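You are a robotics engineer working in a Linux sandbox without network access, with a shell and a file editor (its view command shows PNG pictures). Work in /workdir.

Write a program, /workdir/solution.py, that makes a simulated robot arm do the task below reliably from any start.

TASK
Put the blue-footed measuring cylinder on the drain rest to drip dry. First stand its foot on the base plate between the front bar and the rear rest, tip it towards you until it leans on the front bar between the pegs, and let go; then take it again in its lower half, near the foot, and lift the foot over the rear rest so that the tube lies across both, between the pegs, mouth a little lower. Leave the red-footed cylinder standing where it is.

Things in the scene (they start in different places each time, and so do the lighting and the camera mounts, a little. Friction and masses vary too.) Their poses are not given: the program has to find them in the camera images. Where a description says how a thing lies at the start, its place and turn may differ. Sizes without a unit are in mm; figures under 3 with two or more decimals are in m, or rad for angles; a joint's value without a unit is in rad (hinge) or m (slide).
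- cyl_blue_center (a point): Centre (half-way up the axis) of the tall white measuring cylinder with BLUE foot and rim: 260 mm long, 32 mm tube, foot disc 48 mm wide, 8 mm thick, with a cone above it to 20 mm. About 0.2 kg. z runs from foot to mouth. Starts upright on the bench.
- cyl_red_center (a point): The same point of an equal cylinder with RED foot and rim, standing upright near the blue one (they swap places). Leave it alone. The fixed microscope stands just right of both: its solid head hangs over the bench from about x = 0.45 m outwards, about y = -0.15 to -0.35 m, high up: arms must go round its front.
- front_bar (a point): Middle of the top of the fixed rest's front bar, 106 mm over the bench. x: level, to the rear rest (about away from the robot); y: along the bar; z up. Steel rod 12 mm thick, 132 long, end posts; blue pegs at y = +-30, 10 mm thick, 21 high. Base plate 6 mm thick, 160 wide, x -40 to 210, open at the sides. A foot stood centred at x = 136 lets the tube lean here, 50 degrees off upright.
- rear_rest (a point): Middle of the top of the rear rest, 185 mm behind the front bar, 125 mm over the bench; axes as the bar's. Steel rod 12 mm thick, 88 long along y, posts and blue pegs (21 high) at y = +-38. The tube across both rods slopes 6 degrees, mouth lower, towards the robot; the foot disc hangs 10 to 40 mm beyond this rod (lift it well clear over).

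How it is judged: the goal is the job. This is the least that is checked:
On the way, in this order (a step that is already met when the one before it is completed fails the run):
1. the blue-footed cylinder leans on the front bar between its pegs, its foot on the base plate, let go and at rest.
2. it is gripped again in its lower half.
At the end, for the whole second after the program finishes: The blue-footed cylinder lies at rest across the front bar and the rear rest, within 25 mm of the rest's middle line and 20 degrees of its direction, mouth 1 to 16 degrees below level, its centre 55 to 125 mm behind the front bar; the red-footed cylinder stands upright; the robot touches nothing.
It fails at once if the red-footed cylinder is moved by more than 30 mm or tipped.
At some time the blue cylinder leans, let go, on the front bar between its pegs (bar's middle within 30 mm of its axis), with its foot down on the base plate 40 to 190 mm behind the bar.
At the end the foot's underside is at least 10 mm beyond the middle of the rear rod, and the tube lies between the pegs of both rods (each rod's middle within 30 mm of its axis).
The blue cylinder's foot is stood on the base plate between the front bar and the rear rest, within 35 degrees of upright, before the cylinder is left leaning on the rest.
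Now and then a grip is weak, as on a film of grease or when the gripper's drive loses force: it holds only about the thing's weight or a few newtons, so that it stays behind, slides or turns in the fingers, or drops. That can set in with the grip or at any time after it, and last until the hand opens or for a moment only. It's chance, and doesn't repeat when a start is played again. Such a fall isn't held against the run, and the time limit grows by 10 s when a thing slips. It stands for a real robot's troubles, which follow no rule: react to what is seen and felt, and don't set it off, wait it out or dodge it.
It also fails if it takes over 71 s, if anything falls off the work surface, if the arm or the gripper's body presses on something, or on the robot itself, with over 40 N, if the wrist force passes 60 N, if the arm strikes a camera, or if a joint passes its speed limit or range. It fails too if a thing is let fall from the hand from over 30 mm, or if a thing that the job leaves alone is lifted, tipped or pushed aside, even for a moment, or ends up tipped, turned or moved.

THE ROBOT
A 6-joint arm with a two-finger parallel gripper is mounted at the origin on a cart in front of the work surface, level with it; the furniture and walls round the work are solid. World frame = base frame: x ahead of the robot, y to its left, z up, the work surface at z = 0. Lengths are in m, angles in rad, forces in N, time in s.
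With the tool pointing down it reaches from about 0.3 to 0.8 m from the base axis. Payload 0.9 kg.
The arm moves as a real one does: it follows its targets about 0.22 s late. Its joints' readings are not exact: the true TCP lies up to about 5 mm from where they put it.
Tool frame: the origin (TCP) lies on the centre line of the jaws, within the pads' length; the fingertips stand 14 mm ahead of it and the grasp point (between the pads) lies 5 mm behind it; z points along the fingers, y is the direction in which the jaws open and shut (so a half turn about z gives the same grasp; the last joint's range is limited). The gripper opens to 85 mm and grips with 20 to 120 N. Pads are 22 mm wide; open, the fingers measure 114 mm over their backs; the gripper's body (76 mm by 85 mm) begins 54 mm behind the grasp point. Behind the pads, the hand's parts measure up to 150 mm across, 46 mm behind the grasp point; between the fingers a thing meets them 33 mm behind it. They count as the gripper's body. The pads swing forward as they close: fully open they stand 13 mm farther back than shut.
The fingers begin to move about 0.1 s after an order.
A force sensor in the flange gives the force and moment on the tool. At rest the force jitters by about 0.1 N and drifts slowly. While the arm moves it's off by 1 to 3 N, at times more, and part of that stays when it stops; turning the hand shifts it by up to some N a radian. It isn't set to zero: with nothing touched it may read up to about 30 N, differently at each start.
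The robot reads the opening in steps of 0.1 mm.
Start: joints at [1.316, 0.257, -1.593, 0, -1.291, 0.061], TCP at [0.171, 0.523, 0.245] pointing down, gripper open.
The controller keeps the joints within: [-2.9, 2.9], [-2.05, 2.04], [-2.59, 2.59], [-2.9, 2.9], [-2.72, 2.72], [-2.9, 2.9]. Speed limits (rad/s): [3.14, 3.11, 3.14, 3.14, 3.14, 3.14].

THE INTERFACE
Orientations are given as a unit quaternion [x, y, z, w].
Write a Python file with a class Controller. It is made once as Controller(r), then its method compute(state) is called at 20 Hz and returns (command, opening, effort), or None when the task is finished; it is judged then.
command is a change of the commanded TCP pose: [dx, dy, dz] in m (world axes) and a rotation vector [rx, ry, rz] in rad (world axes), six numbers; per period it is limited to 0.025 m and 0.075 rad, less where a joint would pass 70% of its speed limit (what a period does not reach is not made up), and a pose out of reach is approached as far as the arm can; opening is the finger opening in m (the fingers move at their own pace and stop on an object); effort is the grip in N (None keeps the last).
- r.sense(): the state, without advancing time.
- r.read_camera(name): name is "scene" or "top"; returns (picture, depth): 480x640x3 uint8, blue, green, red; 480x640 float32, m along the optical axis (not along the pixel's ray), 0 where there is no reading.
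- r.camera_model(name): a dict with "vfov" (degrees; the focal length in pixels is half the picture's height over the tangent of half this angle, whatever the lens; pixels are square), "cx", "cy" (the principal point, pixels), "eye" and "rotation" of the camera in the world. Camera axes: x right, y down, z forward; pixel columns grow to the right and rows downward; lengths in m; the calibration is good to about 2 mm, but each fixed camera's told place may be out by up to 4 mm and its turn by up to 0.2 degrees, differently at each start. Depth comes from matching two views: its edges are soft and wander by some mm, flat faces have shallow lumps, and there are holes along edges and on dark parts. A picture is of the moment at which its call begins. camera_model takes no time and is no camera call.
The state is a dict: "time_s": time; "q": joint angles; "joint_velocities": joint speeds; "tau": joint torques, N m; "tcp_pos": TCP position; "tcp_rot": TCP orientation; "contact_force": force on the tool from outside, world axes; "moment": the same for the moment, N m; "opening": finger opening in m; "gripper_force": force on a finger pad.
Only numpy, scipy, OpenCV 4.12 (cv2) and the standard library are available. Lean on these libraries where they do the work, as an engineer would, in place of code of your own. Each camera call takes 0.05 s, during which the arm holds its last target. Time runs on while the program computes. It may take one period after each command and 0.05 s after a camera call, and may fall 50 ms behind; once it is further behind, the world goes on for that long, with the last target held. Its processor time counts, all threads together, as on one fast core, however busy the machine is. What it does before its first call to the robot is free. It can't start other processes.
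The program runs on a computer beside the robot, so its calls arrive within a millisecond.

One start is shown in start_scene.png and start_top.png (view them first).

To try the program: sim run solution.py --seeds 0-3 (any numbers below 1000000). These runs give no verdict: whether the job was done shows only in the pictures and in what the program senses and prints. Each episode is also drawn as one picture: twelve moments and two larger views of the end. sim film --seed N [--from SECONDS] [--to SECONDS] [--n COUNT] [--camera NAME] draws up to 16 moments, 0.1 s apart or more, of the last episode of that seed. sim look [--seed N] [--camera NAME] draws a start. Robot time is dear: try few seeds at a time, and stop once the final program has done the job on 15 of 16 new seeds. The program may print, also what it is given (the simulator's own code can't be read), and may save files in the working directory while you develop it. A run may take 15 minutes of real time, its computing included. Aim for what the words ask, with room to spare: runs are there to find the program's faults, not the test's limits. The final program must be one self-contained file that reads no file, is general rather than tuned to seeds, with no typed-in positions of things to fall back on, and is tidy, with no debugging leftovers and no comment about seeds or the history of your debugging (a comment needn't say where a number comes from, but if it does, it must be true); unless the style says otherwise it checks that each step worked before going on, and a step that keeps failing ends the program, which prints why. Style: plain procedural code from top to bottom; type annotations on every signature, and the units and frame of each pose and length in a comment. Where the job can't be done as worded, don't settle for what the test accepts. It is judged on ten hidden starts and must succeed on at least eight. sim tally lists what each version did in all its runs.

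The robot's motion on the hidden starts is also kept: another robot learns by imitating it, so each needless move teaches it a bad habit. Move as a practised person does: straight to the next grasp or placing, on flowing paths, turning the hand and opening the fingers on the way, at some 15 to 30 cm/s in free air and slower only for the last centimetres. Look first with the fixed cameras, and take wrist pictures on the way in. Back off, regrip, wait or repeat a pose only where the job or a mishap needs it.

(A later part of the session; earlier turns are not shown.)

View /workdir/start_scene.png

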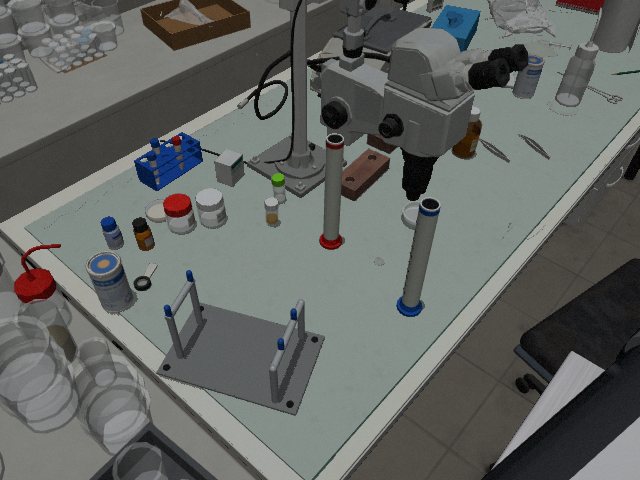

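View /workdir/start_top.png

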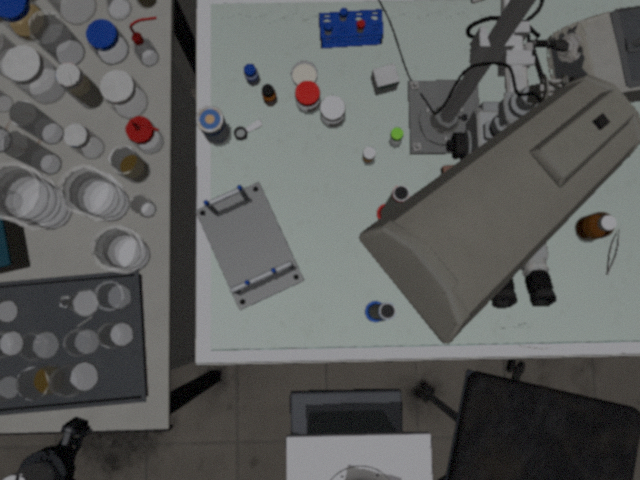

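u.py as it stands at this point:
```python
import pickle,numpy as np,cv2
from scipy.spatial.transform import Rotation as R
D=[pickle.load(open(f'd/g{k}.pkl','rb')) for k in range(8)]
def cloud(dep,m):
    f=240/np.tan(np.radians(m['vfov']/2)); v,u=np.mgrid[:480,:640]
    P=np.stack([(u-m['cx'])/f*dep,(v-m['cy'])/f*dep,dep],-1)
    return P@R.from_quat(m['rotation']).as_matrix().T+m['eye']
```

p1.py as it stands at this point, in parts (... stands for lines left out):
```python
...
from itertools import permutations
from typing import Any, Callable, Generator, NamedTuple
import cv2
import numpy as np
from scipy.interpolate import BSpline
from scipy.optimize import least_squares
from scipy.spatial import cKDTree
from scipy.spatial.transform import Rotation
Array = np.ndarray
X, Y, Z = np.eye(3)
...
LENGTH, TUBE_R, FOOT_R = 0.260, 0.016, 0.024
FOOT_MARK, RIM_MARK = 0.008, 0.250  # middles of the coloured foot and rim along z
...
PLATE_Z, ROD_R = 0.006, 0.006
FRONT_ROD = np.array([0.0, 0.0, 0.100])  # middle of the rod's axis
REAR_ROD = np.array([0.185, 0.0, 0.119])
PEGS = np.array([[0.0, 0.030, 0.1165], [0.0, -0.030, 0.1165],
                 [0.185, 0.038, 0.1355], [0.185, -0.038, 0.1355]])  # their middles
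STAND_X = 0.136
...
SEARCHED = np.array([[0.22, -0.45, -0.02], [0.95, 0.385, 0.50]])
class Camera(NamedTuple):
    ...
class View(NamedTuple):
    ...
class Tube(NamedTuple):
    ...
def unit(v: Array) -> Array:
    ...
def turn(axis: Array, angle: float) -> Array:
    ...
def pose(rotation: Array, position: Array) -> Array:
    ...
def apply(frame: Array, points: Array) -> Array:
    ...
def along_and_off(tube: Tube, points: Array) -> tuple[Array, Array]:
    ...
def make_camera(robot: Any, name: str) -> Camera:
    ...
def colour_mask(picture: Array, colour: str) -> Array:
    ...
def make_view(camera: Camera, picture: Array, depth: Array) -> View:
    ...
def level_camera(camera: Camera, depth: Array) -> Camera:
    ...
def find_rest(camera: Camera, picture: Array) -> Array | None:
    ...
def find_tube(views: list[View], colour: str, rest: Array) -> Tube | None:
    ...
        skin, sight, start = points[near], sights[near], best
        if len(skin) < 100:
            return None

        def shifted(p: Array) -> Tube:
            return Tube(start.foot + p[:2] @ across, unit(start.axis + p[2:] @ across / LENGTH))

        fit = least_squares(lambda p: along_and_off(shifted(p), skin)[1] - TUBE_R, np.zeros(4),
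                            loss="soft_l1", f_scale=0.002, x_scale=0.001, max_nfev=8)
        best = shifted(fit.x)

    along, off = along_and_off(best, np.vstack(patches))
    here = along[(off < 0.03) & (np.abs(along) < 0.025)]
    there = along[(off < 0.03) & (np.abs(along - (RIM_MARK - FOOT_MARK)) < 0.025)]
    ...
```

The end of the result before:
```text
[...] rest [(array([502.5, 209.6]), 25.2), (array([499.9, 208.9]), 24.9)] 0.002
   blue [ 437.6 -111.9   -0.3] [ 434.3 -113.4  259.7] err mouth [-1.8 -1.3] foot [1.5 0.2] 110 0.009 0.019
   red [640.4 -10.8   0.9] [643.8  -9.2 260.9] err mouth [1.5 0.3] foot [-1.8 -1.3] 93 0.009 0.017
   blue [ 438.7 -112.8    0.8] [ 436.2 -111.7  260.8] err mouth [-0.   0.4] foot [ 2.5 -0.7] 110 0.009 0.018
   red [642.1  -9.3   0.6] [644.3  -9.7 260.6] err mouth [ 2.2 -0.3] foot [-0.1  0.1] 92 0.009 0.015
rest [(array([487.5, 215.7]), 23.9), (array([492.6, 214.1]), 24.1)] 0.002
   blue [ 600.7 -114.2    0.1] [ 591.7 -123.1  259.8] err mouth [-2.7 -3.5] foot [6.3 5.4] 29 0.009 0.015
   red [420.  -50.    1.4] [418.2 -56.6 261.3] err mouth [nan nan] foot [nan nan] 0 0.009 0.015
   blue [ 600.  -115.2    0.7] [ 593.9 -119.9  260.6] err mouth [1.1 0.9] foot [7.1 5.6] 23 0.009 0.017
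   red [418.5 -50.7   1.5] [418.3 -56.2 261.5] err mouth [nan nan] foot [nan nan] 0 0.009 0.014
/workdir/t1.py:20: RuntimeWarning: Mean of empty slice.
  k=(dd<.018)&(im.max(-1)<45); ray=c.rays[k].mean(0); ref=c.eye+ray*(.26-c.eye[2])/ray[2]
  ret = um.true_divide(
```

```bash
cd /workdir; sed -i 's/\[1\] - TUBE_R, np.zeros(4)/[1] - 0.014, np.zeros(4)/' p1.py; cat > p2.py <<'E'

class Cell: pass
def sensed(c): return pose(Rotation.from_quat(c.state['tcp_rot']).as_matrix(), c.state['tcp_pos'])
def send(c,T):
    d=np.r_[T[:3,3]-c.target[:3,3],Rotation.from_matrix(T[:3,:3]@c.target[:3,:3].T).as_rotvec()]
    c.target=T
    yield d,c.opening,c.effort
def hold(c,t):
    for _ in range(round(t/.05)): yield from send(c,c.target)
def glide(c,ctrl,speed=.28,end=0.,watch=None):
    ctrl=[c.target]+ctrl
    base=Rotation.from_matrix(ctrl[0][:3,:3])
    P=np.array([np.r_[T[:3,3],(Rotation.from_matrix(T[:3,:3])*base.inv()).as_rotvec()] for T in ctrl])
    k=min(3,len(P)-1);kn=np.r_[[0]*k,np.linspace(0,1,len(P)-k+1),[1]*k]
    Q=BSpline(kn,P,k)(np.linspace(0,1,200))
    ds=np.linalg.norm(np.diff(Q,axis=0)*[1,1,1,.2,.2,.2],axis=1)+1e-9;s=np.r_[0,np.cumsum(ds)]
    v=np.minimum(speed,np.sqrt(2*np.minimum(.6*s,.3*(s[-1]-s)+end**2/2)))
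    t=np.r_[0,np.cumsum(2*ds/(v[1:]+v[:-1]))]
    for tt in np.arange(.05,t[-1]+.05,.05):
        q=np.array([np.interp(tt,t,Q[:,i]) for i in range(6)])
        yield from send(c,pose((Rotation.from_rotvec(q[3:])*base).as_matrix(),q[:3]))
def sh(T,d): return pose(T[:3,:3],T[:3,3]+d)
DOWN=np.diag([1.,-1,-1])
def look(c,tag):
    fr=[c.r.read_camera(k.name) for k in c.cams]
    c.pics[tag]=(fr,c.state)
    return [make_view(k,*f) for k,f in zip(c.cams,fr)]
def job(c):
    r=c.r
    cams=[make_camera(r,n) for n in('scene','top')];fr=[r.read_camera(k.name) for k in cams]
    cams=[level_camera(k,f[1]) for k,f in zip(cams,fr)]
    rs=[find_rest(k,f[0]) for k,f in zip(cams,fr)]
    rest=sh(rs[0],(rs[1][:3,3]-rs[0][:3,3])/2)
    c.cams=cams=[k._replace(eye=k.eye+rest[:3,3]-q[:3,3]) for k,q in zip(cams,rs)]
    c.rest=rest
    V=[make_view(k,*f) for k,f in zip(cams,fr)]
    b=find_tube(V,'blue',rest);p=(b.foot+.13*b.axis)*[1,1,0]
    print(b,rest)
    lean=np.radians(20)
    G=pose(turn(Z,np.radians(75))@turn(Y,lean)@DOWN,p+Z*.239);G=sh(G,.005*G[:3,2])
    c.opening=.07
    up=sh(G,-.12*G[:3,2])
    S=c.target
    yield from glide(c,[sh(S,[0,-.03,.1]),pose(S[:3,:3],[.38,.28,.36]),sh(up,[0,.08,0]),up,sh(G,-.06*G[:3,2]),G])
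    yield from hold(c,.3); c.opening=0; yield from hold(c,.8)
    look(c,'grip')
    tube=pose(turn(Z,np.radians(75)),p); H=np.linalg.inv(tube)@G
    at=lambda x,y,z,th=0: rest@pose(turn(Y,-th),[x,y,z])@H
    yield from glide(c,[sh(G,Z*.025),sh(G,[0,.03,.025]),at(.11,-.15,.025),at(.12,-.03,.025),at(.136,0,.025),at(.136,0,.014)],.22)
    yield from hold(c,.4)
    look(c,'hover')
    f0=c.state['contact_force']
    for i in range(40):
        yield from send(c,sh(c.target,-Z*.0005))
        if (c.state['contact_force']-f0)[2]>4: break
    print('touch',c.state['time_s'],c.state['tcp_pos']-at(.136,0,.006)[:3,3])
    T0=sensed(c)
    yield from hold(c,.1)
    yield from send(c,sh(c.target,Z*(T0[2,3]-c.target[2,3])))
    yield from hold(c,.5)
    look(c,'stood')
    T0=c.target;piv=apply(rest,np.array([.112,0,.006]));dz=0
    for th in np.r_[np.radians(45)*(1-np.cos(np.linspace(0,np.pi,50)))/2,np.radians(np.linspace(45,50,20))]:
        Rm=turn(rest[:3,1],-th);f=c.state['contact_force']-f0
        dz+=np.clip((f[2]-4)*2e-5,-.0002,.0006)
        yield from send(c,pose(Rm@T0[:3,:3],piv+Rm@(T0[:3,3]-piv)+Z*dz))
    print('dz',dz)
    yield from hold(c,.5);look(c,'tipped');c.opening=.06;yield from hold(c,.5)
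    T=c.target
    yield from glide(c,[sh(T,-.07*T[:3,2])]);yield from hold(c,.3)
    b=find_tube(look(c,'lean'),'blue',rest);inv=np.linalg.inv(rest)
    ft,ax=apply(inv,b.foot),inv[:3,:3]@b.axis;th=np.arccos(ax[2]);print(ft,ax,np.degrees(th))
    tube=rest@pose(turn(Y,-th),ft);H=pose(turn(Y,np.radians(70))@DOWN,Z*.072);H=sh(H,.005*H[:3,2]);G=tube@H
    yield from glide(c,[sh(c.target,Z*.04+.03*rest[:3,0]),sh(G,-.15*G[:3,2]),sh(G,-.06*G[:3,2]),G])
    yield from hold(c,.3); c.opening=0; yield from hold(c,.8)
    def over(th,s,gap):
        th=np.radians(th);Rm=turn(Y,-th)
        return rest@pose(Rm,FRONT_ROD+Rm@[.022+gap,0,-s])@H
    yield from glide(c,[over(55,.146,.006),over(70,.146,.006),over(85,.146,.006),over(102,.146,.006),over(103,.17,.006),over(102,.217,.006),over(97,.217,.006),over(95.9,.217,.007)],.2)
    yield from hold(c,.4);look(c,'above');f0=c.state['contact_force']
    for i in range(30):
        yield from send(c,sh(c.target,-Z*.0005))
        if (c.state['contact_force']-f0)[2]>3: break
    print('touch',c.state['time_s'],c.state['tcp_pos']-over(95.9,.217,0)[:3,3])
    yield from send(c,sh(c.target,Z*(c.state['tcp_pos'][2]-c.target[2,3])))
    yield from hold(c,.2);c.opening=.055;yield from hold(c,.5)
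    yield from glide(c,[sh(c.target,-.08*c.target[:3,2])]);yield from hold(c,.3)
    b=find_tube(look(c,'end'),'blue',rest);print(apply(inv,b.foot),inv[:3,:3]@b.axis)
class Controller:
    def __init__(s,r):
        s.c=c=Cell();c.r=r;c.state=r.sense();c.target=sensed(c);c.opening=.085;c.effort=50;c.pics={};s.g=job(c);s.log=[]
    def compute(s,st):
        c=s.c;c.state=st;o=next(s.g,None);s.log.append((st,c.target,c.opening))
        if o is None:
            import pickle;pickle.dump((s.log,c.pics,c.rest,[tuple(k) for k in c.cams]),open('/workdir/log0.pkl','wb'))
        return o
E
cat p1.py p2.py > a.py; sim run a.py --seeds 5
```

```text
seed 5: ran (25.71 s, 0.11 s of it while the program computed)
  peaks (forces smoothed over 0.04 s; joint_speed as a share of its limit): {'wrist_N': 12.9, 'joint_speed': 0.38}
  printed:
    Tube(foot=array([ 4.35241931e-01, -1.10257387e-01, -1.53405153e-04]), axis=array([-0.01065835, -0.00569396,  0.99992699])) [[ 0.90478674 -0.42586494  0.          0.50124624]
     [ 0.42586494  0.90478674  0.          0.20921162]
     [ 0.          0.          1.          0.        ]
     [ 0.          0.          0.          1.        ]]
    touch 9.35 [0.00010888 0.00028837 0.00082399]
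    dz 0.0011233884948745113
    [0.13262754 0.00053568 0.02571442] [-0.79164843 -0.01115813  0.610875  ] 52.347202135540265
    touch 22.25 [0.00075155 0.000635   0.00339793]
    [ 0.21554825 -0.00027596  0.14474033] [-0.99463271 -0.01300755 -0.10264783]
seed 5 drawn, picture: /workdir/pics/film_9_5.png
1 run
```

View /workdir/pics/film_9_5.png

```bash
cd /workdir; cat > l0.py <<'E'
import pickle,numpy as np,cv2
np.set_printoptions(precision=1,suppress=True,linewidth=200,floatmode='fixed')
log,pics,rest,cams=pickle.load(open('log0.pkl','rb'))
f0=log[0][0]['contact_force'];m0=log[0][0]['moment']
for i,(s,T,o) in enumerate(log):
    t=s['time_s']
    if i%3==0 or 8.9<t<10.2 or 4.2<t<4.8: print(f"{t:5.2f}",s['tcp_pos']*1e3,(T[:3,3]-s['tcp_pos'])*1e3,s['contact_force']-f0,(s['moment']-m0)*100,f"{s['opening']*1e3:.1f} {s['gripper_force']:.0f}",np.degrees(s['q']).round().astype(int) if i%9==0 else '')
ims=[cv2.resize(v[0][0][0],None,fx=1,fy=1) for v in pics.values()]+[pics['lean'][0][1][0],pics['end'][0][1][0]]
cv2.imwrite('z.png',np.vstack([np.hstack(ims[i*3:i*3+3]) for i in range(3)]))
E
python3 l0.py
```

View /workdir/z.png

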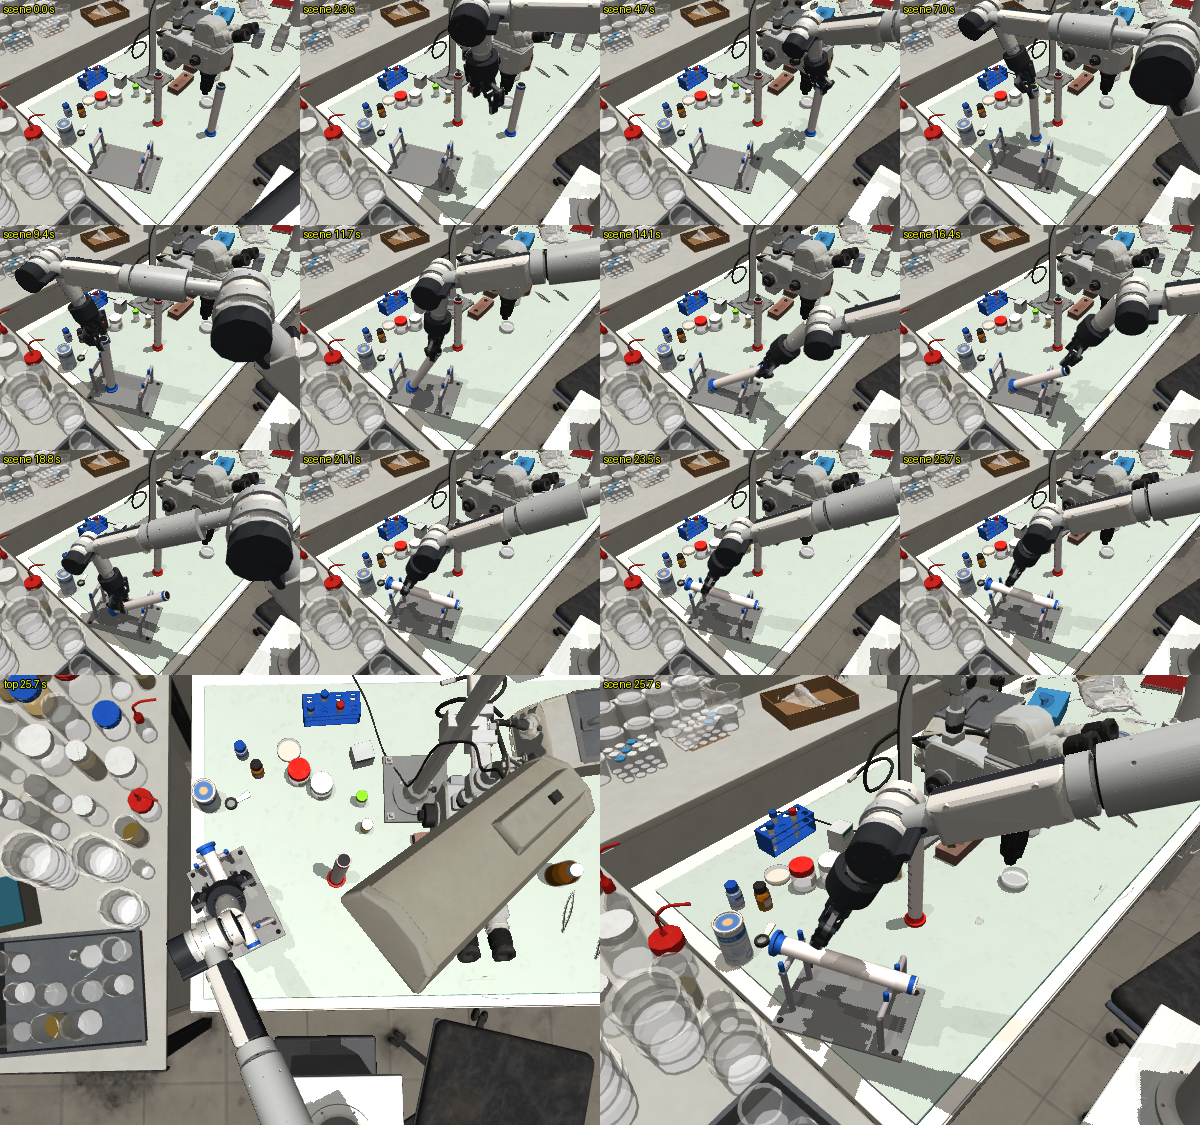

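```text
 0.00 [170.7 522.5 244.7] [ 0.0 -0.7  2.1] [0.0 0.0 0.0] [0.0 0.0 0.0] 85.4 0 [ 75  15 -91   0 -74   3]
 0.25 [170.7 522.5 244.8] [ 0.5 -3.9 11.3] [-0.0 -0.5 -0.3] [-0.1 -0.4  1.2] 79.8 0 
 0.40 [170.1 520.1 249.1] [  5.2 -12.2  28.9] [-0.0  0.1 -0.6] [ 3.3 -0.6  0.4] 70.0 0 
 0.55 [172.0 514.4 264.3] [ 17.0 -28.8  40.8] [-0.6  0.4 -0.5] [5.7 0.8 0.8] 70.0 0 [ 75  13 -91   0 -76   3]
 0.70 [180.6 500.1 287.6] [ 30.3 -43.8  37.9] [-0.2  0.2  0.1] [ 3.8  0.7 -0.3] 70.0 0 
 0.85 [197.6 478.1 312.8] [ 38.0 -53.2  25.4] [ 0.5  0.2 -0.2] [1.6 1.8 2.4] 70.0 0 
 1.00 [219.7 450.1 331.5] [ 41.7 -57.4  14.4] [-1.0  0.8  1.2] [-0.3  1.9 -0.6] 70.0 0 [ 68   5 -91   0 -83  -4]
 1.15 [244.0 419.1 343.2] [ 43.1 -59.3   7.3] [-0.3 -0.0  1.4] [ 0.0 -0.0 -0.5] 70.0 0 
 1.30 [269.5 386.8 350.5] [ 42.5 -60.6   2.4] [-0.1  1.1  0.2] [ 2.8 -1.9 -0.1] 70.0 0 
 1.45 [294.9 353.8 354.7] [ 40.8 -62.0  -0.8] [ 0.7 -0.2 -0.3] [ 3.5 -1.0 -0.0] 70.0 0 [ 55   0 -94   0 -87 -18]
 1.60 [319.5 319.9 357.0] [ 37.8 -63.8  -2.6] [ 0.4  1.0 -0.8] [ 6.3 -2.6  1.5] 70.0 0 
 1.75 [342.6 284.9 358.0] [ 33.9 -65.7  -3.7] [-0.4 -0.1  1.1] [7.9 0.2 0.9] 70.0 0 
 1.90 [363.6 248.8 358.3] [ 29.6 -67.5  -4.5] [ 0.3  0.5 -0.1] [13.4 -0.2  1.6] 70.0 0 [ 41  -1 -95  -3 -90 -32]
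 2.05 [382.1 211.4 359.3] [ 25.4 -68.8  -6.5] [1.2 0.5 0.2] [18.0 -4.3  1.9] 70.0 0 
 2.20 [398.0 173.1 360.0] [ 21.2 -69.9  -8.4] [-0.2  1.3 -0.5] [25.6 -4.5  1.1] 70.0 0 
 2.35 [411.7 134.1 358.8] [ 17.0 -70.9  -8.7] [-0.7  1.1 -0.3] [29.5 -1.7  1.8] 70.0 0 [ 28   0 -95  -8 -92 -46]
 2.50 [423.0  94.5 357.4] [ 13.2 -71.8  -8.8] [ 0.2  1.1 -0.0] [35.8 -5.5  0.9] 70.0 0 
 2.65 [431.5  54.2 356.0] [ 10.2 -72.5  -9.4] [0.3 1.3 0.2] [41.1 -7.3  5.2] 70.0 0 
 2.80 [438.0  13.5 354.2] [  5.0 -71.9 -17.2] [ 0.8  1.6 -0.7] [49.0 -7.4  5.3] 70.0 0 [ 16   1 -96 -15 -92 -58]
 2.95 [442.5 -27.0 349.0] [ -1.9 -55.7 -38.7] [1.1 1.3 0.0] [51.3 -6.9  5.7] 70.0 0 
 3.10 [442.7 -60.8 332.9] [ -4.7 -34.2 -49.7] [ 0.1  1.1 -0.1] [50.6 -6.7  5.4] 70.0 0 
 3.25 [440.8 -82.1 308.9] [ -4.8 -20.9 -47.3] [0.1 1.5 0.1] [53.4 -5.9  4.8] 70.0 0 [   5    1 -102  -19  -83  -66]
 3.40 [438.6 -94.9 285.0] [ -4.1 -13.6 -38.8] [ 0.2  1.1 -1.2] [ 54.2 -10.0   6.5] 70.0 0 
 3.55 [ 437.0 -103.1  265.4] [ -3.3  -8.5 -28.0] [ 0.6  0.7 -0.8] [ 54.0 -10.2   6.6] 70.0 0 
 3.70 [ 435.2 -108.2  249.1] [ -1.8  -4.5 -14.8] [ 0.6  1.7 -1.2] [54.4 -8.0  8.1] 70.0 0 [   2    3 -108  -20  -75  -66]
 3.85 [ 434.1 -110.8  240.1] [-0.7 -1.8 -5.8] [ 0.2  0.9 -1.2] [54.5 -6.3  6.2] 70.0 0 
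 4.00 [ 433.8 -111.8  236.6] [-0.4 -0.8 -2.3] [ 0.6  1.5 -0.9] [54.9 -6.4  7.7] 70.0 0 
 4.15 [ 433.7 -112.1  235.6] [-0.3 -0.5 -1.2] [ 0.4  1.1 -0.8] [54.5 -8.9  7.8] 70.0 0 [   2    4 -109  -20  -74  -66]
 4.25 [ 433.6 -112.2  235.2] [-0.2 -0.4 -0.9] [ 0.3  1.6 -0.8] [54.6 -8.7  7.3] 56.9 0 
 4.30 [ 433.6 -112.3  235.1] [-0.2 -0.4 -0.8] [ 0.2  1.3 -0.7] [54.7 -7.8  7.2] 49.5 0 
 4.35 [ 433.6 -112.3  235.1] [-0.2 -0.4 -0.8] [ 0.5  1.4 -0.8] [55.1 -7.6  7.6] 42.0 0 
 4.40 [ 433.6 -112.3  235.0] [-0.1 -0.4 -0.7] [ 0.0  1.5 -0.0] [55.9  6.2  3.3] 34.3 0 
 4.45 [ 433.4 -112.5  235.1] [ 0.0 -0.2 -0.8] [-2.6  3.0  7.8] [ 54.9 132.6 -16.4] 31.0 49 
 4.50 [ 433.4 -112.5  235.1] [ 0.0 -0.2 -0.8] [-3.0  3.0  6.6] [ 61.7 131.6 -17.7] 31.0 49 
 4.55 [ 433.4 -112.5  235.1] [ 0.0 -0.2 -0.8] [-2.9  2.9  6.9] [ 61.9 133.0 -17.9] 31.0 49 
 4.60 [ 433.4 -112.5  235.1] [ 0.0 -0.2 -0.8] [-3.2  2.9  6.9] [ 61.4 130.9 -17.4] 31.0 49 [   2    4 -109  -20  -74  -66]
 4.65 [ 433.4 -112.5  235.1] [ 0.0 -0.2 -0.8] [-3.0  2.9  6.7] [ 61.1 131.6 -17.1] 31.0 49 
 4.70 [ 433.4 -112.5  235.1] [ 0.0 -0.2 -0.8] [-3.2  2.8  7.0] [ 60.5 130.8 -17.2] 31.0 49 
 4.75 [ 433.4 -112.5  235.1] [ 0.0 -0.2 -0.8] [-3.1  2.8  6.8] [ 61.1 131.1 -17.2] 31.0 49 
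 5.00 [ 433.4 -112.5  235.1] [ 0.0 -0.1  2.2] [-3.0  2.9  6.9] [ 59.6 131.8 -17.2] 31.0 49 
 5.15 [ 433.1 -112.5  235.2] [ 1.7  5.1 16.5] [-1.3  2.9  3.2] [73.1 68.7 -5.8] 31.0 49 [   2    4 -109  -20  -74  -66]
 5.30 [ 432.1 -112.3  239.8] [15.5 27.1 19.0] [ 0.2  0.1 -5.1] [62.7 -7.9  8.5] 30.9 50 
 5.45 [ 440.1 -100.0  254.3] [26.3 37.7  5.0] [ 0.1  1.0 -4.0] [ 63.7 -13.2  10.4] 30.9 50 
 5.60 [454.7 -79.7 260.1] [31.9 38.7 -0.8] [ 1.2  1.3 -3.9] [ 64.5 -14.2  11.5] 30.9 50 [   5    6 -103  -18  -79  -60]
 5.75 [472.8 -58.3 261.2] [34.3 37.9 -1.9] [ 1.0  2.0 -3.5] [ 66.2 -20.3  11.6] 30.9 50 
 5.90 [492.6 -37.4 261.6] [35.1 37.4 -2.3] [ 0.7  1.0 -3.0] [ 63.5 -27.3  14.6] 30.9 50 
 6.05 [513.0 -16.8 261.8] [35.0 37.4 -2.5] [ 2.0  0.6 -3.6] [ 58.6 -33.3  16.8] 30.9 50 [ 10  17 -90 -15 -87 -45]
 6.20 [533.5   3.7 261.8] [34.5 37.9 -2.5] [ 1.3  0.7 -3.6] [ 56.1 -36.6  16.1] 30.9 50 
 6.35 [553.9  24.5 261.9] [33.5 38.8 -2.6] [ 2.4  0.4 -4.2] [ 50.3 -40.7  17.1] 30.9 50 
 6.50 [573.7  45.8 261.9] [31.8 40.5 -2.6] [ 3.2  0.4 -4.0] [ 47.1 -45.3  16.1] 30.9 50 [ 13  29 -73 -10 -95 -30]
 6.65 [592.8  67.9 261.9] [28.7 43.3 -2.6] [ 3.7  1.0 -3.0] [ 41.6 -48.8  16.6] 30.9 50 
 6.80 [610.4  91.5 261.8] [22.7 48.0 -2.5] [ 2.6  0.0 -3.7] [ 36.2 -51.7  16.5] 30.9 50 
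 6.95 [625.0 117.4 261.5] [12.4 53.4 -2.2] [ 3.9  0.8 -4.4] [ 32.5 -57.5  11.8] 30.9 50 [  16   41  -55   -5 -103  -16]
 7.10 [634.2 146.3 261.0] [-0.9 56.5 -1.7] [ 3.5  0.0 -3.6] [ 29.1 -60.6  11.6] 30.9 50 
 7.25 [636.0 177.4 260.5] [-9.1 52.0 -1.2] [ 4.0 -0.4 -2.8] [ 27.5 -60.0   9.7] 30.9 50 
 7.40 [632.1 207.1 260.7] [-8.5 42.5 -2.1] [ 3.9 -0.8 -3.1] [ 29.3 -57.3   8.0] 30.9 50 [  22   47  -45   -1 -108   -4]
 7.55 [627.4 232.4 260.7] [-4.6 30.3 -5.6] [ 2.9  0.3 -3.3] [ 30.2 -56.7   6.1] 30.9 50 
 7.70 [624.5 251.3 258.1] [-1.8 15.0 -8.8] [ 3.6  0.1 -3.5] [ 30.4 -57.1   8.4] 30.9 50 
 7.85 [623.0 261.4 253.3] [-0.2  5.0 -5.0] [ 3.7  0.1 -4.0] [ 30.0 -58.6   9.0] 30.9 50 [  26   50  -41    0 -109    0]
 8.00 [622.2 264.5 250.5] [ 0.5  1.9 -2.2] [ 3.9  0.4 -3.8] [ 28.3 -57.7   7.6] 30.9 50 
 8.15 [622.7 265.6 249.6] [ 0.1  0.8 -1.3] [ 3.6  0.2 -3.2] [ 29.6 -55.7   5.8] 30.9 50 
 8.40 [622.8 266.4 249.1] [-0.1  0.0 -1.8] [ 3.8  0.3 -3.5] [ 27.0 -56.9   7.6] 30.9 50 [  26   50  -41    0 -109    1]
 8.55 [623.0 266.7 248.8] [-0.3 -0.3 -3.0] [ 3.8  0.4 -3.3] [ 26.9 -56.7   7.6] 30.9 50 
 8.70 [623.6 267.0 248.5] [-0.9 -0.6 -4.2] [ 4.0  0.2 -3.3] [ 26.7 -56.0   9.0] 30.9 50 
 8.85 [623.6 267.0 247.1] [-0.9 -0.6 -4.3] [ 3.6 -0.1 -3.1] [ 26.5 -54.5   7.5] 30.9 50 [  26   50  -41    0 -109    1]
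 8.95 [623.3 266.9 245.7] [-0.5 -0.5 -3.9] [ 3.4  0.5 -3.2] [ 27.0 -56.3   6.6] 30.9 50 
 9.00 [623.2 266.8 245.1] [-0.4 -0.4 -3.8] [ 3.6  0.2 -3.4] [ 26.5 -56.4   7.6] 30.9 50 
 9.05 [623.1 266.8 244.4] [-0.4 -0.4 -3.6] [ 3.6  0.4 -3.3] [ 27.3 -55.7   7.4] 30.9 50 
 9.10 [623.0 266.8 243.7] [-0.3 -0.4 -3.4] [ 3.3  0.3 -3.1] [ 28.3 -57.0   5.7] 30.9 50 
 9.15 [623.0 266.7 243.1] [-0.2 -0.3 -3.3] [ 3.7  0.5 -2.9] [ 28.4 -55.9   6.3] 30.9 50 
 9.20 [622.9 266.7 242.5] [-0.2 -0.3 -3.2] [ 3.9  0.4 -3.2] [ 29.2 -57.6   6.3] 30.9 50 
 9.25 [622.9 266.7 241.9] [-0.2 -0.3 -3.1] [ 3.8  0.5 -3.0] [ 28.2 -56.8   6.4] 30.9 50 
 9.30 [622.9 266.7 241.4] [-0.2 -0.3 -3.1] [ 3.7  0.3 -2.9] [ 27.8 -54.6   6.9] 30.9 50 [  26   50  -42    0 -108    1]
 9.35 [622.9 266.7 241.1] [-0.1 -0.3 -2.8] [3.7 0.7 1.1] [ 24.1 -33.8   6.1] 30.9 50 
 9.40 [622.8 266.7 241.1] [-0.1 -0.3 -2.8] [3.7 0.9 4.3] [ 22.2 -14.1   3.4] 30.9 50 
 9.45 [622.9 266.7 241.0] [-0.1 -0.3  0.1] [3.3 1.1 7.7] [19.1 10.6  1.1] 30.9 50 
 9.50 [622.9 266.7 241.0] [-0.1 -0.3  0.1] [3.4 1.1 9.3] [16.5 19.2  1.9] 31.0 50 
 9.55 [622.9 266.7 241.0] [-0.1 -0.3  0.1] [3.2 1.4 9.5] [15.7 20.5  1.7] 31.0 50 
 9.60 [622.9 266.7 241.0] [-0.1 -0.3  0.1] [3.7 1.1 9.6] [16.6 21.2  1.8] 31.0 50 
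 9.65 [622.9 266.7 241.0] [-0.1 -0.3  0.1] [3.5 1.2 9.7] [17.0 20.7  1.5] 31.0 50 
 9.70 [622.9 266.7 241.0] [-0.1 -0.3  0.1] [3.4 1.3 9.4] [17.1 19.5  0.0] 31.0 50 
 9.75 [622.9 266.7 241.0] [-0.1 -0.3  0.1] [3.2 1.2 9.4] [17.5 19.7  1.6] 31.0 50 [  26   50  -42    0 -108    1]
 9.80 [622.9 266.7 241.0] [-0.1 -0.3  0.1] [3.4 1.3 9.6] [17.5 19.7  1.1] 31.0 50 
 9.85 [622.9 266.7 241.0] [-0.1 -0.3  0.1] [3.4 1.3 9.7] [16.7 20.4  1.1] 31.0 50 
 9.90 [622.9 266.7 241.0] [-0.1 -0.3  0.1] [3.4 1.5 9.6] [16.8 19.6  0.1] 31.0 50 
 9.95 [622.9 266.7 241.0] [-0.1 -0.3  0.1] [3.6 1.2 9.6] [16.3 19.2  0.1] 31.0 50 
10.00 [622.9 266.7 241.0] [-0.1 -0.3  0.3] [3.4 1.4 9.6] [15.6 20.2  0.2] 31.0 50 
10.15 [622.9 266.7 241.0] [-0.3 -0.4  0.5] [3.5 1.4 9.5] [16.9 20.3  1.1] 31.0 50 
10.30 [622.9 266.7 241.0] [-2.9 -1.6  1.2] [3.4 1.2 9.3] [16.6 19.4  0.6] 31.0 50 [  26   50  -42    0 -108    1]
10.45 [621.8 266.3 241.0] [-7.4 -3.8  2.3] [ 4.1  1.9 12.0] [ 3.8 11.5  2.0] 31.0 51 
10.60 [618.5 264.7 241.2] [-12.4  -6.2   3.1] [4.4 0.9 9.3] [-7.8 -7.5  5.0] 31.0 51 
10.75 [612.4 261.8 241.5] [-17.1  -8.4   3.0] [4.5 0.5 6.5] [-14.0 -20.4   5.9] 31.0 51 [  26   45  -49    0 -103    1]
10.90 [603.5 257.7 241.7] [-21.2 -10.3   2.2] [ 3.4 -0.3  4.0] [-25.7 -31.1   3.6] 30.9 50 
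11.05 [592.3 252.5 241.4] [-24.3 -11.9   0.6] [ 4.2 -0.7  2.5] [-45.1 -40.2  -0.4] 30.9 50 
11.20 [579.1 246.4 240.2] [-26.4 -13.0  -1.7] [ 3.9 -1.5  0.9] [-66.3 -46.1  -8.2] 30.9 50 [ 26  32 -69   0 -87   1]
11.35 [564.5 239.6 237.9] [-27.3 -13.5  -4.2] [ 3.5 -1.5 -0.0] [-66.1 -38.7 -18.1] 30.9 50 
11.50 [549.2 232.5 234.2] [-26.9 -13.4  -6.6] [ 2.4 -1.4 -0.6] [-70.9 -26.3 -26.2] 30.9 50 
11.65 [533.7 225.3 229.2] [-25.5 -12.8  -8.6] [ 3.0 -1.7  0.0] [-72.1 -18.3 -37.9] 30.9 50 [ 26  17 -91   0 -68   1]
11.80 [518.9 218.4 223.1] [-23.1 -11.7  -9.8] [ 1.2 -2.3 -0.3] [-71.1  -3.9 -44.9] 30.9 50 
11.95 [505.3 212.0 216.1] [-19.9 -10.2 -10.0] [ 1.2 -2.0 -0.5] [-71.0   6.8 -52.5] 30.9 50 
12.10 [493.3 206.4 209.0] [-16.1  -8.5  -9.2] [ 1.4 -1.5 -0.3] [-67.9  15.3 -58.4] 30.9 50 [  26    4 -110    0  -50    1]
12.25 [483.3 201.7 202.1] [-12.1  -6.6  -7.4] [ 1.2 -1.8 -0.5] [-65.6  24.0 -60.9] 30.9 50 
12.40 [475.4 198.0 196.3] [-7.8 -4.7 -4.8] [ 1.1 -2.0 -0.4] [-60.8  28.7 -63.3] 30.9 50 
12.55 [470.0 195.4 191.9] [-3.6 -2.6 -1.6] [ 0.5 -1.7 -1.8] [-52.1  36.1 -61.6] 30.9 50 [  27   -2 -120   -1  -39    2]
12.70 [467.1 193.8 190.1] [-2.2 -1.7 -1.4] [ 0.1 -1.2 -2.2] [-53.0  69.5 -54.5] 30.9 50 
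12.85 [466.0 193.1 189.6] [-3.4 -2.1 -3.1] [ 0.4 -1.1 -1.9] [-51.5  68.4 -56.3] 30.9 50 
13.00 [464.1 192.1 188.0] [-3.7 -2.1 -3.9] [-0.0 -1.4 -2.2] [-54.6  71.4 -56.9] 30.9 50 [  27   -4 -124   -1  -35    2]
13.15 [462.1 191.1 186.1] [-3.8 -2.1 -4.4] [-0.3 -1.2 -2.3] [-56.0  73.9 -57.9] 30.9 50 
13.30 [459.9 190.0 183.9] [-3.8 -2.0 -4.6] [-0.0 -1.2 -2.1] [-56.0  74.4 -59.4] 30.9 50 
13.45 [457.8 189.0 181.6] [-3.8 -2.0 -4.7] [ 0.1 -1.3 -2.0] [-58.2  77.8 -60.2] 30.9 50 [  27   -6 -127   -1  -31    3]
13.60 [455.6 188.0 179.2] [-3.1 -1.7 -3.9] [-0.2 -1.0 -1.8] [-56.8  80.0 -61.8] 30.9 50 
13.75 [453.6 187.0 177.1] [-1.0 -0.7 -1.7] [-0.0 -1.8 -2.1] [-59.4  82.5 -63.8] 30.9 50 
13.90 [453.0 186.7 176.3] [-0.4 -0.4 -1.0] [-0.0 -1.3 -2.1] [-59.2  82.6 -65.0] 30.9 50 [  27   -7 -129   -2  -28    3]
14.05 [452.8 186.6 176.0] [-0.2 -0.3 -0.7] [ 0.0 -1.6 -1.9] [-58.3  83.1 -62.7] 30.9 50 
14.30 [452.7 186.6 175.9] [-0.1 -0.3 -0.6] [-0.2 -1.6 -1.8] [-58.9  81.6 -64.1] 30.9 50 
14.45 [453.2 186.8 176.5] [-0.6 -0.5 -1.1] [-0.7 -1.5  0.4] [-38.6  43.3 -61.5] 51.6 0 [  27   -7 -129   -2  -27    3]
14.60 [453.2 186.8 176.5] [-0.6 -0.5 -1.2] [-0.6 -1.4  0.4] [-39.3  42.9 -61.6] 60.1 0 
14.75 [453.2 186.8 176.5] [-2.0 -1.1  1.4] [-0.6 -1.6  0.4] [-39.1  43.6 -62.8] 60.1 0 
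14.90 [452.8 186.6 177.5] [-8.7 -4.3 14.1] [-0.3 -1.6 -0.2] [-39.0  42.1 -63.2] 60.1 0 [  27   -7 -129   -2  -28    3]
15.05 [448.5 184.4 184.1] [-14.7  -6.9  27.0] [-0.3 -0.9 -0.2] [-40.6  43.1 -62.2] 60.1 0 
15.20 [441.1 180.7 200.0] [-14.6  -6.7  25.3] [-1.3 -1.5  0.1] [-39.7  44.0 -62.6] 60.1 0 
15.35 [433.0 176.7 216.1] [-10.8  -4.7  17.5] [-0.3 -1.5 -0.3] [-41.0  40.3 -63.4] 60.1 0 [  27  -14 -130   -2  -34    3]
15.50 [425.9 173.6 226.7] [-5.0 -2.2  9.3] [-0.7 -2.0  0.2] [-41.8  42.0 -62.4] 60.1 0 
15.65 [421.8 171.8 231.8] [-0.9 -0.4  4.1] [-0.1 -1.8  0.3] [-40.3  40.4 -62.9] 60.1 0 
15.80 [420.9 171.5 234.4] [-0.0 -0.1  1.6] [-0.1 -1.5 -0.1] [-40.5  40.3 -63.3] 60.1 0 [  27  -17 -130   -1  -38    3]
16.05 [420.9 171.6 235.9] [4.1 1.7 5.1] [-0.5 -1.5 -0.2] [-40.4  43.1 -62.9] 60.1 0 
16.20 [422.6 172.5 239.8] [17.1  7.7 10.8] [-0.8 -1.7 -0.5] [-41.2  43.9 -62.6] 60.1 0 
16.35 [430.9 177.1 248.3] [34.0 15.2  5.4] [-1.2 -2.1  0.7] [-43.5  45.8 -60.6] 60.1 0 [  27  -16 -126   -1  -40    2]
16.50 [448.2 186.6 255.3] [45.9 19.5 -7.7] [-0.6 -1.5  0.7] [-41.2  39.8 -55.6] 60.1 0 
16.65 [473.5 199.2 255.8] [ 47.6  19.7 -20.2] [-0.8 -1.3  0.9] [-32.5  30.1 -47.1] 60.1 0 
16.80 [500.8 212.3 248.6] [ 45.2  18.4 -29.5] [-0.5 -0.7  1.2] [-27.6  13.2 -36.4] 60.1 0 [  27    5 -103    0  -58    1]
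16.95 [527.4 225.0 235.8] [ 40.6  16.1 -38.8] [ 1.4 -1.0  0.8] [-18.7  -0.2 -24.9] 60.1 0 
17.10 [551.8 236.8 217.7] [ 30.5  11.1 -51.2] [ 3.1 -0.3  0.6] [ -7.8 -14.3 -15.3] 60.1 0 
17.25 [571.3 246.1 191.6] [ 12.6   2.6 -57.7] [3.9 0.2 1.4] [  5.9 -29.3  -5.8] 60.1 0 [ 26  33 -74   0 -82   1]
17.40 [580.5 250.5 159.1] [ -1.2  -3.9 -52.2] [3.2 0.8 0.2] [ 12.5 -36.3  -0.8] 60.1 0 
17.55 [580.1 250.4 129.3] [ -5.9  -6.2 -42.6] [ 2.8 -0.4 -0.0] [ 13.9 -35.8   4.4] 60.1 0 
17.70 [578.8 248.8 106.8] [ -8.3  -6.5 -33.6] [ 3.3  0.1 -1.3] [ 18.0 -38.5   4.4] 60.1 0 [ 26  44 -68   0 -85   1]
17.85 [574.1 245.2  87.4] [ -5.6  -3.8 -21.0] [ 3.2 -0.5 -1.1] [ 16.9 -39.9   4.2] 60.1 0 
18.00 [570.7 243.0  74.8] [-2.7 -1.8 -9.8] [ 3.6  0.0 -1.1] [ 15.2 -41.0   6.8] 60.1 0 
18.15 [569.1 242.1  68.7] [-1.0 -0.8 -3.8] [ 3.3 -0.1 -0.6] [ 15.9 -39.2   4.4] 60.1 0 [ 26  46 -71   0 -81   1]
18.30 [568.6 241.8  66.7] [-0.5 -0.5 -1.7] [ 3.3  0.3 -0.6] [ 18.3 -38.8   4.0] 60.1 0 
18.45 [568.4 241.7  66.0] [-0.3 -0.4 -1.0] [ 3.4  0.3 -0.7] [ 18.5 -40.1   3.5] 54.2 0 
18.60 [568.2 241.8  65.7] [-0.1 -0.6 -0.8] [ 3.6  2.2 -0.5] [ -8.1 -49.2  13.2] 31.7 2 [ 26  46 -71   0 -80   1]
18.75 [568.5 241.9  65.7] [-0.4 -0.7 -0.8] [6.2 1.0 5.2] [ 10.5 -62.8  -1.2] 30.4 49 
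18.90 [568.5 241.9  65.7] [-0.4 -0.7 -0.8] [6.3 1.0 5.4] [  8.1 -63.3  -1.5] 30.4 49 
19.05 [568.5 241.9  65.7] [-0.4 -0.7 -0.8] [6.2 1.0 5.2] [  9.7 -62.1  -2.0] 30.4 49 [ 26  46 -71   0 -80   1]
19.20 [568.5 241.9  65.7] [ 0.2 -0.6  3.8] [5.5 0.7 5.9] [  3.4 -48.5  -0.5] 30.4 49 
19.35 [568.6 241.9  65.5] [ 1.5 -0.2 14.2] [6.0 0.2 7.4] [-17.2 -27.2   3.8] 30.4 50 
19.50 [569.5 242.4  68.3] [ 2.0 -0.1 23.0] [ 8.7  3.1 -2.3] [  50.7 -111.5   -2.7] 30.4 49 [ 26  43 -74   0 -77   1]
19.65 [570.8 243.0  78.1] [ 1.1 -0.5 24.1] [ 6.0  2.0 -1.9] [ 25.2 -76.6  -6.0] 30.4 49 
19.80 [571.7 243.1  89.4] [-0.7 -1.0 23.8] [ 4.6  1.5 -1.2] [ 10.6 -43.1 -20.3] 30.4 49 
19.95 [572.0 242.5 100.5] [-3.3 -1.5 23.3] [ 3.2  0.4 -1.4] [  4.6 -22.0 -32.6] 30.4 49 [ 26  28 -93   0 -52   1]
20.10 [571.3 241.1 111.5] [-3.3 -0.4 23.3] [ 1.3  0.3 -0.1] [ -1.1   3.4 -44.0] 30.4 49 
20.25 [569.9 239.4 122.1] [16.3  9.9 22.9] [-1.4 -0.8  0.0] [-31.2  65.1 -52.8] 30.4 50 
20.40 [575.9 241.6 133.2] [33.3 18.4 15.9] [-0.9 -2.0 -2.4] [-49.1  55.1 -60.3] 30.4 49 [  26   16 -111   -1  -25    2]
20.55 [592.2 249.5 142.2] [32.4 17.7  5.2] [-1.5 -1.7 -1.9] [-50.4  59.4 -64.6] 30.4 50 
20.70 [612.3 259.4 146.5] [17.6 10.4 -4.5] [-0.2 -2.5 -2.5] [-44.2  52.2 -62.4] 30.4 50 
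20.85 [623.7 264.9 143.4] [ 7.2  5.4 -4.0] [ 0.2 -1.4 -1.7] [-41.6  47.8 -59.6] 30.4 50 [  26   21 -102   -1  -28    2]
21.00 [628.6 267.5 139.7] [ 2.4  2.7 -0.5] [-0.0 -1.6 -2.2] [-43.1  47.1 -58.1] 30.4 50 
21.15 [630.6 268.8 139.4] [ 0.4  1.5 -0.1] [ 0.1 -1.9 -1.8] [-41.1  42.9 -58.2] 30.4 50 
21.30 [631.1 269.6 139.9] [-0.1  0.7 -0.6] [ 0.2 -1.6 -2.0] [-41.2  42.6 -57.2] 30.4 50 [ 26  23 -98  -1 -32   2]
21.55 [631.1 270.4 139.9] [-0.1 -0.1 -2.1] [ 0.2 -1.7 -1.9] [-40.8  40.2 -56.9] 30.4 50 
21.70 [631.0 270.5 139.1] [ 0.1 -0.2 -2.9] [ 0.0 -1.6 -2.1] [-40.6  40.9 -57.5] 30.4 50 
21.85 [630.7 270.4 137.9] [ 0.3 -0.1 -3.1] [-0.1 -1.3 -2.1] [-42.4  43.8 -56.0] 30.4 50 [ 26  24 -98  -1 -32   2]
22.00 [631.5 270.8 137.1] [-0.5 -0.5 -3.8] [ 0.0 -1.7 -2.0] [-40.8  42.5 -57.7] 30.4 50 
22.15 [632.2 271.1 136.3] [-1.2 -0.8 -4.5] [-0.1 -1.1 -1.6] [-40.1  42.8 -56.3] 30.4 50 
22.30 [632.5 271.3 135.6] [-1.4 -1.0  0.1] [-5.0 -3.4  7.8] [-43.7  52.2 -56.8] 30.4 50 [ 26  24 -98  -1 -32   2]
22.45 [632.5 271.3 135.6] [-1.4 -1.0  0.1] [-5.1 -3.4  8.3] [-41.4  50.2 -57.0] 30.4 51 
22.60 [632.5 271.3 135.6] [-1.4 -1.0  0.1] [-5.0 -3.5  8.7] [-42.5  50.5 -58.2] 30.4 51 
22.75 [632.0 271.1 135.3] [-1.0 -0.8  0.4] [ 0.0 -1.2  0.7] [-35.2  34.0 -56.6] 51.1 0 [ 26  24 -98  -1 -32   2]
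22.90 [631.6 270.8 135.0] [-0.6 -0.5  0.7] [-0.0 -1.4  0.6] [-36.5  34.3 -56.3] 54.9 0 
23.05 [631.3 270.7 134.9] [-1.4 -0.9  3.5] [-0.1 -1.4  0.5] [-37.7  34.7 -56.4] 54.9 0 
23.20 [630.5 270.3 136.4] [-6.9 -3.5 16.2] [-0.0 -1.2  0.1] [-36.1  34.7 -56.7] 54.9 0 [ 26  24 -98  -1 -32   2]
23.35 [627.0 268.5 144.0] [-13.1  -6.3  30.6] [ 0.1 -1.4 -0.2] [-36.9  33.0 -57.3] 54.9 0 
23.50 [620.2 265.3 161.5] [-13.7  -6.6  30.2] [ 0.1 -0.7  0.0] [-38.4  34.5 -55.7] 54.9 0 
23.65 [612.5 261.9 180.8] [-10.9  -5.4  21.8] [-0.7 -1.6 -0.2] [-39.2  33.1 -56.1] 54.9 0 [  26   18 -100   -1  -36    2]
23.80 [606.1 258.9 194.9] [-6.6 -3.4 12.4] [-0.1 -1.7 -0.3] [-40.9  34.5 -56.5] 54.9 0 
23.95 [602.1 256.9 203.4] [-2.7 -1.5  4.3] [-0.6 -1.5  0.4] [-39.7  34.8 -56.2] 54.9 0 
24.10 [600.3 256.1 206.6] [-0.9 -0.6  1.0] [-0.2 -1.6  0.1] [-38.8  36.4 -56.5] 54.9 0 [  26   15 -100   -1  -39    1]
```

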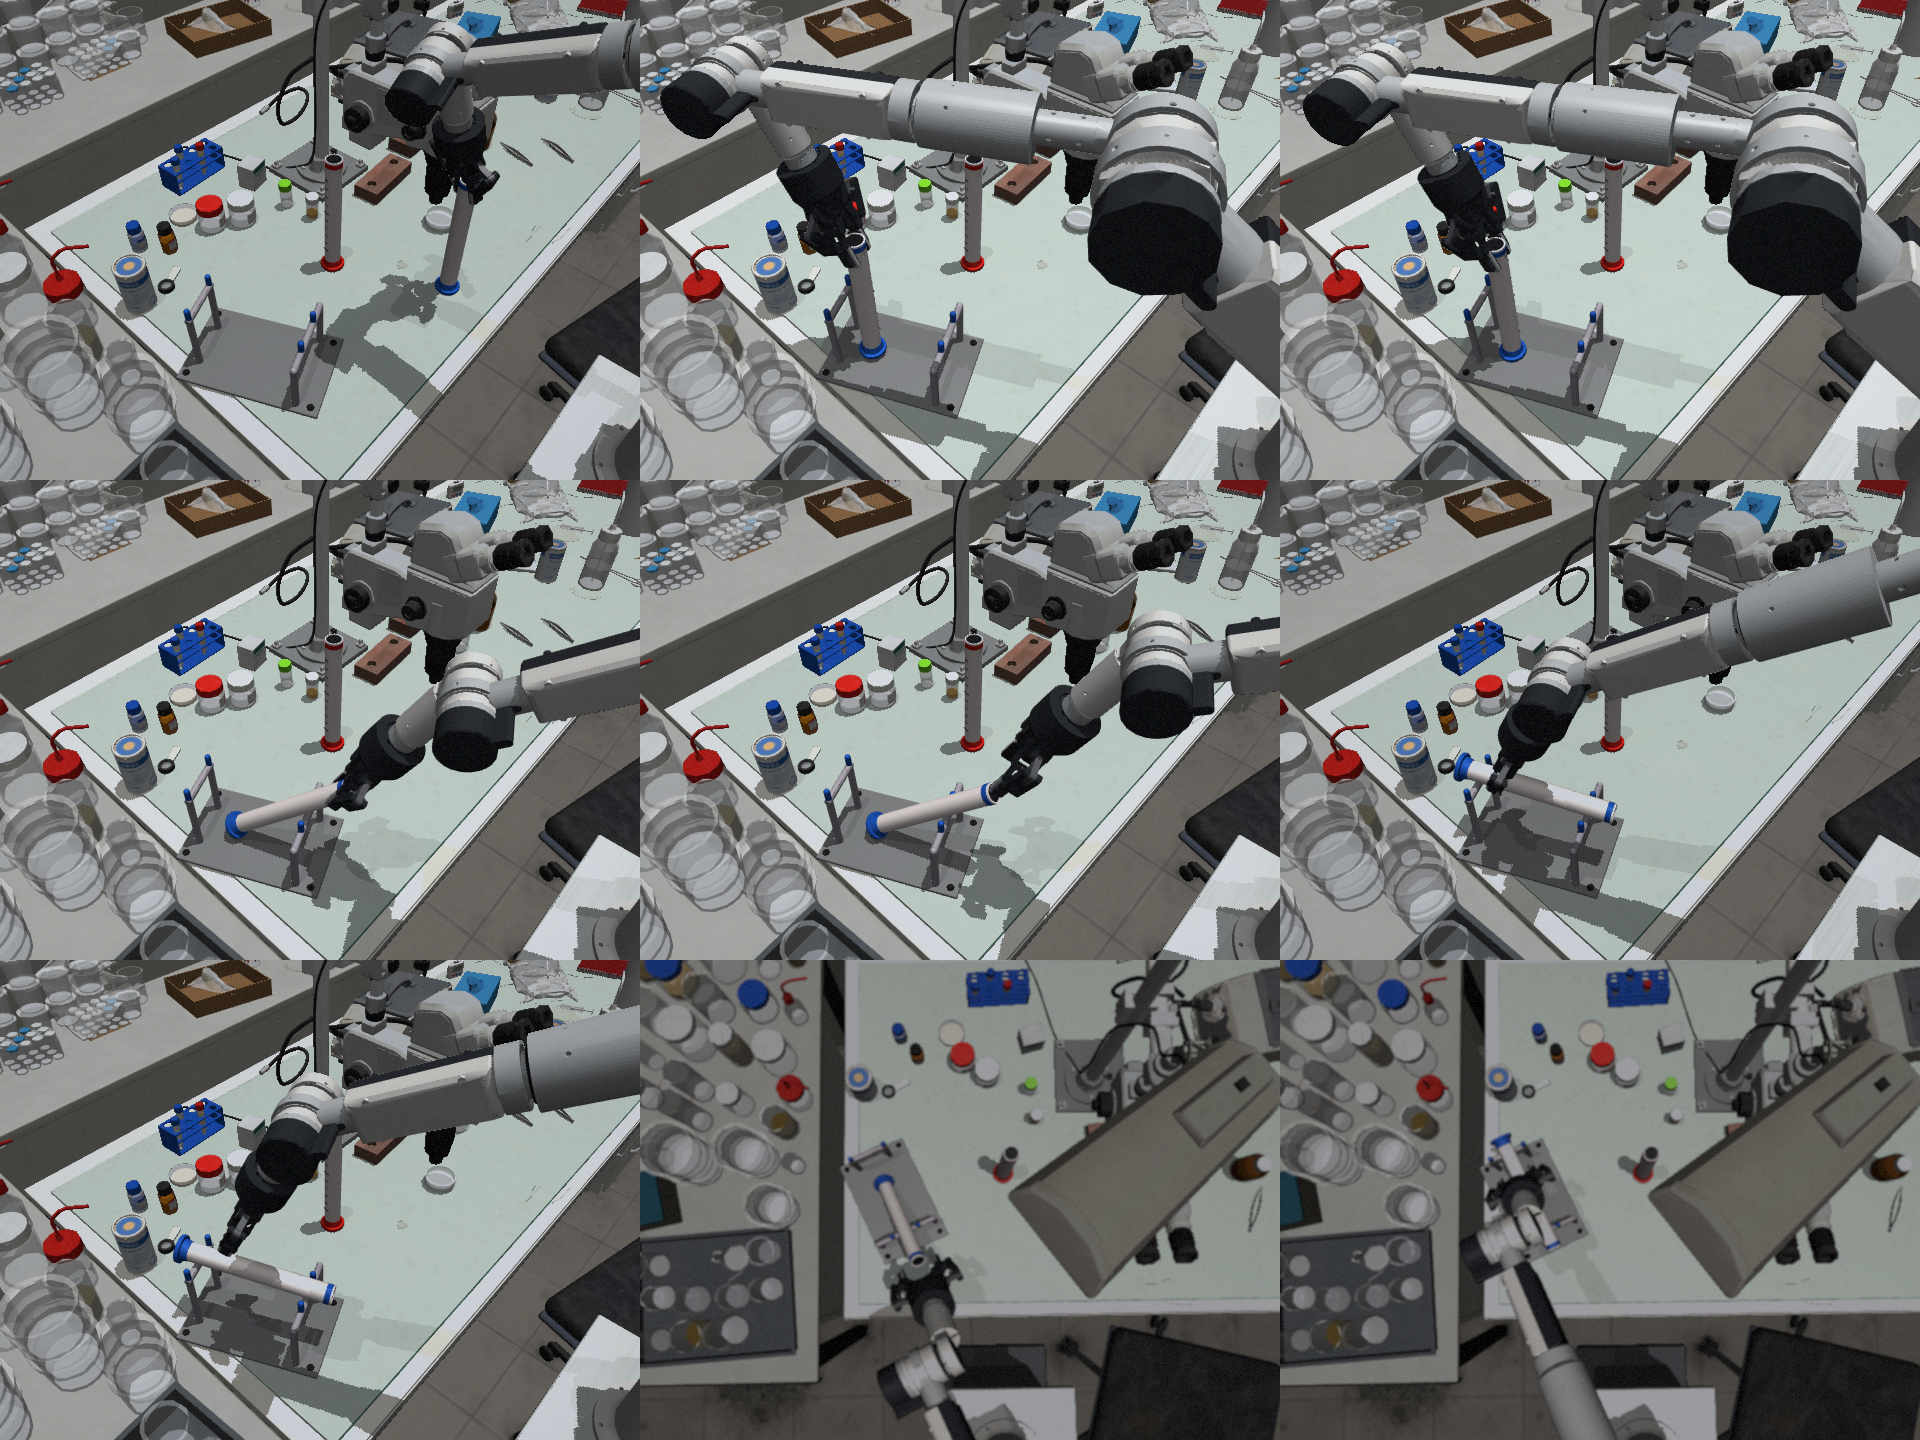

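```bash
cd /workdir; cat > k.py <<'E'
import pickle,numpy as np
from scipy.spatial.transform import Rotation as R
np.set_printoptions(precision=4,suppress=True,linewidth=200)
log=pickle.load(open('log0.pkl','rb'))[0]
q=np.array([s['q'] for s,_,_ in log]);p=np.array([s['tcp_pos'] for s,_,_ in log]);Rt=R.from_quat([s['tcp_rot'] for s,_,_ in log])
import itertools
X,Y,Z=np.eye(3)
for s4,s6 in itertools.product((1,-1),(1,-1)):
    ax=[Z,Y,-Y,s4*Z,-Y,s6*Z];Rs=[];c=R.identity()
    for i in range(6): c=c*R.from_rotvec(q[:,i,None]*ax[i]);Rs.append(c)
    E=c.inv()*Rt;e=(E*E.mean().inv()).magnitude().max();print(s4,s6,e,E.mean().as_rotvec())
    if e<.02:
        A=np.concatenate([Rs[0].as_matrix(),Rs[1].as_matrix()[:,:,[0,2]],Rs[2].as_matrix()[:,:,[0,2]],Rs[3].as_matrix()[:,:,[0,1]],Rs[4].as_matrix()[:,:,[0,2]]],2).reshape(-1,11)
        x=np.linalg.lstsq(A,p.ravel(),rcond=None)[0];print(x,abs(A@x-p.ravel()).max())
E
python3 k.py
cat > l1.py <<'E'
from u import *
for zlo,zhi in((.2,.3),(.3,.4),(.4,.5),(.5,.7),(.7,.8),(.8,.9)):
    P=np.vstack([cloud(d[n][0][1],d[n+'_m'])[(d[n][0][1]>0)&(cv2.morphologyEx(d[n][0][1],cv2.MORPH_GRADIENT,np.ones((5,5)))<.02)] for d in D for n in('scene','top')])
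    Q=P[(P[:,2]>zlo)&(P[:,2]<zhi)&(P[:,0]>.35)&(P[:,0]<.8)&(P[:,1]<(-.14 if zlo<.3 else .3))]
    print(zlo,[ (x,round(float(np.percentile(Q[k,1],99)),3)) for x in (.35,.4,.45,.5,.55,.6,.65,.7,.75) if (k:=(Q[:,0]>x)&(Q[:,0]<x+.05)).sum()>20])
E
python3 l1.py
```

```text
1 1 6.506572407825247e-16 [0.     0.     3.1416]
[ 0.      0.0126  0.2706  0.      0.4097 -0.      0.4628  0.     -0.0459  0.      0.2939] 8.881784197001252e-16
1 -1 2.0918727507911257 [ 0.     -0.      2.9155]
-1 1 0.5846319151775908 [ 0.1393 -0.0981  3.1096]
-1 -1 2.3272984997478856 [ 0.     -0.1143  2.9271]
0.2 [(0.45, -0.201), (0.5, -0.201), (0.55, -0.181), (0.6, -0.179), (0.65, -0.214), (0.7, -0.184), (0.75, -0.192)]
0.3 [(0.4, -0.194), (0.45, -0.194), (0.5, -0.194), (0.55, -0.203), (0.6, -0.203), (0.7, -0.226), (0.75, -0.225)]
0.4 [(0.4, -0.196), (0.45, -0.198), (0.55, -0.21), (0.6, -0.21), (0.7, -0.225), (0.75, -0.226)]
0.5 [(0.7, -0.227)]
0.7 [(0.55, -0.245), (0.6, -0.192), (0.65, -0.198)]
0.8 [(0.45, -0.124), (0.5, -0.11), (0.55, -0.08), (0.6, -0.134), (0.65, -0.194)]
```

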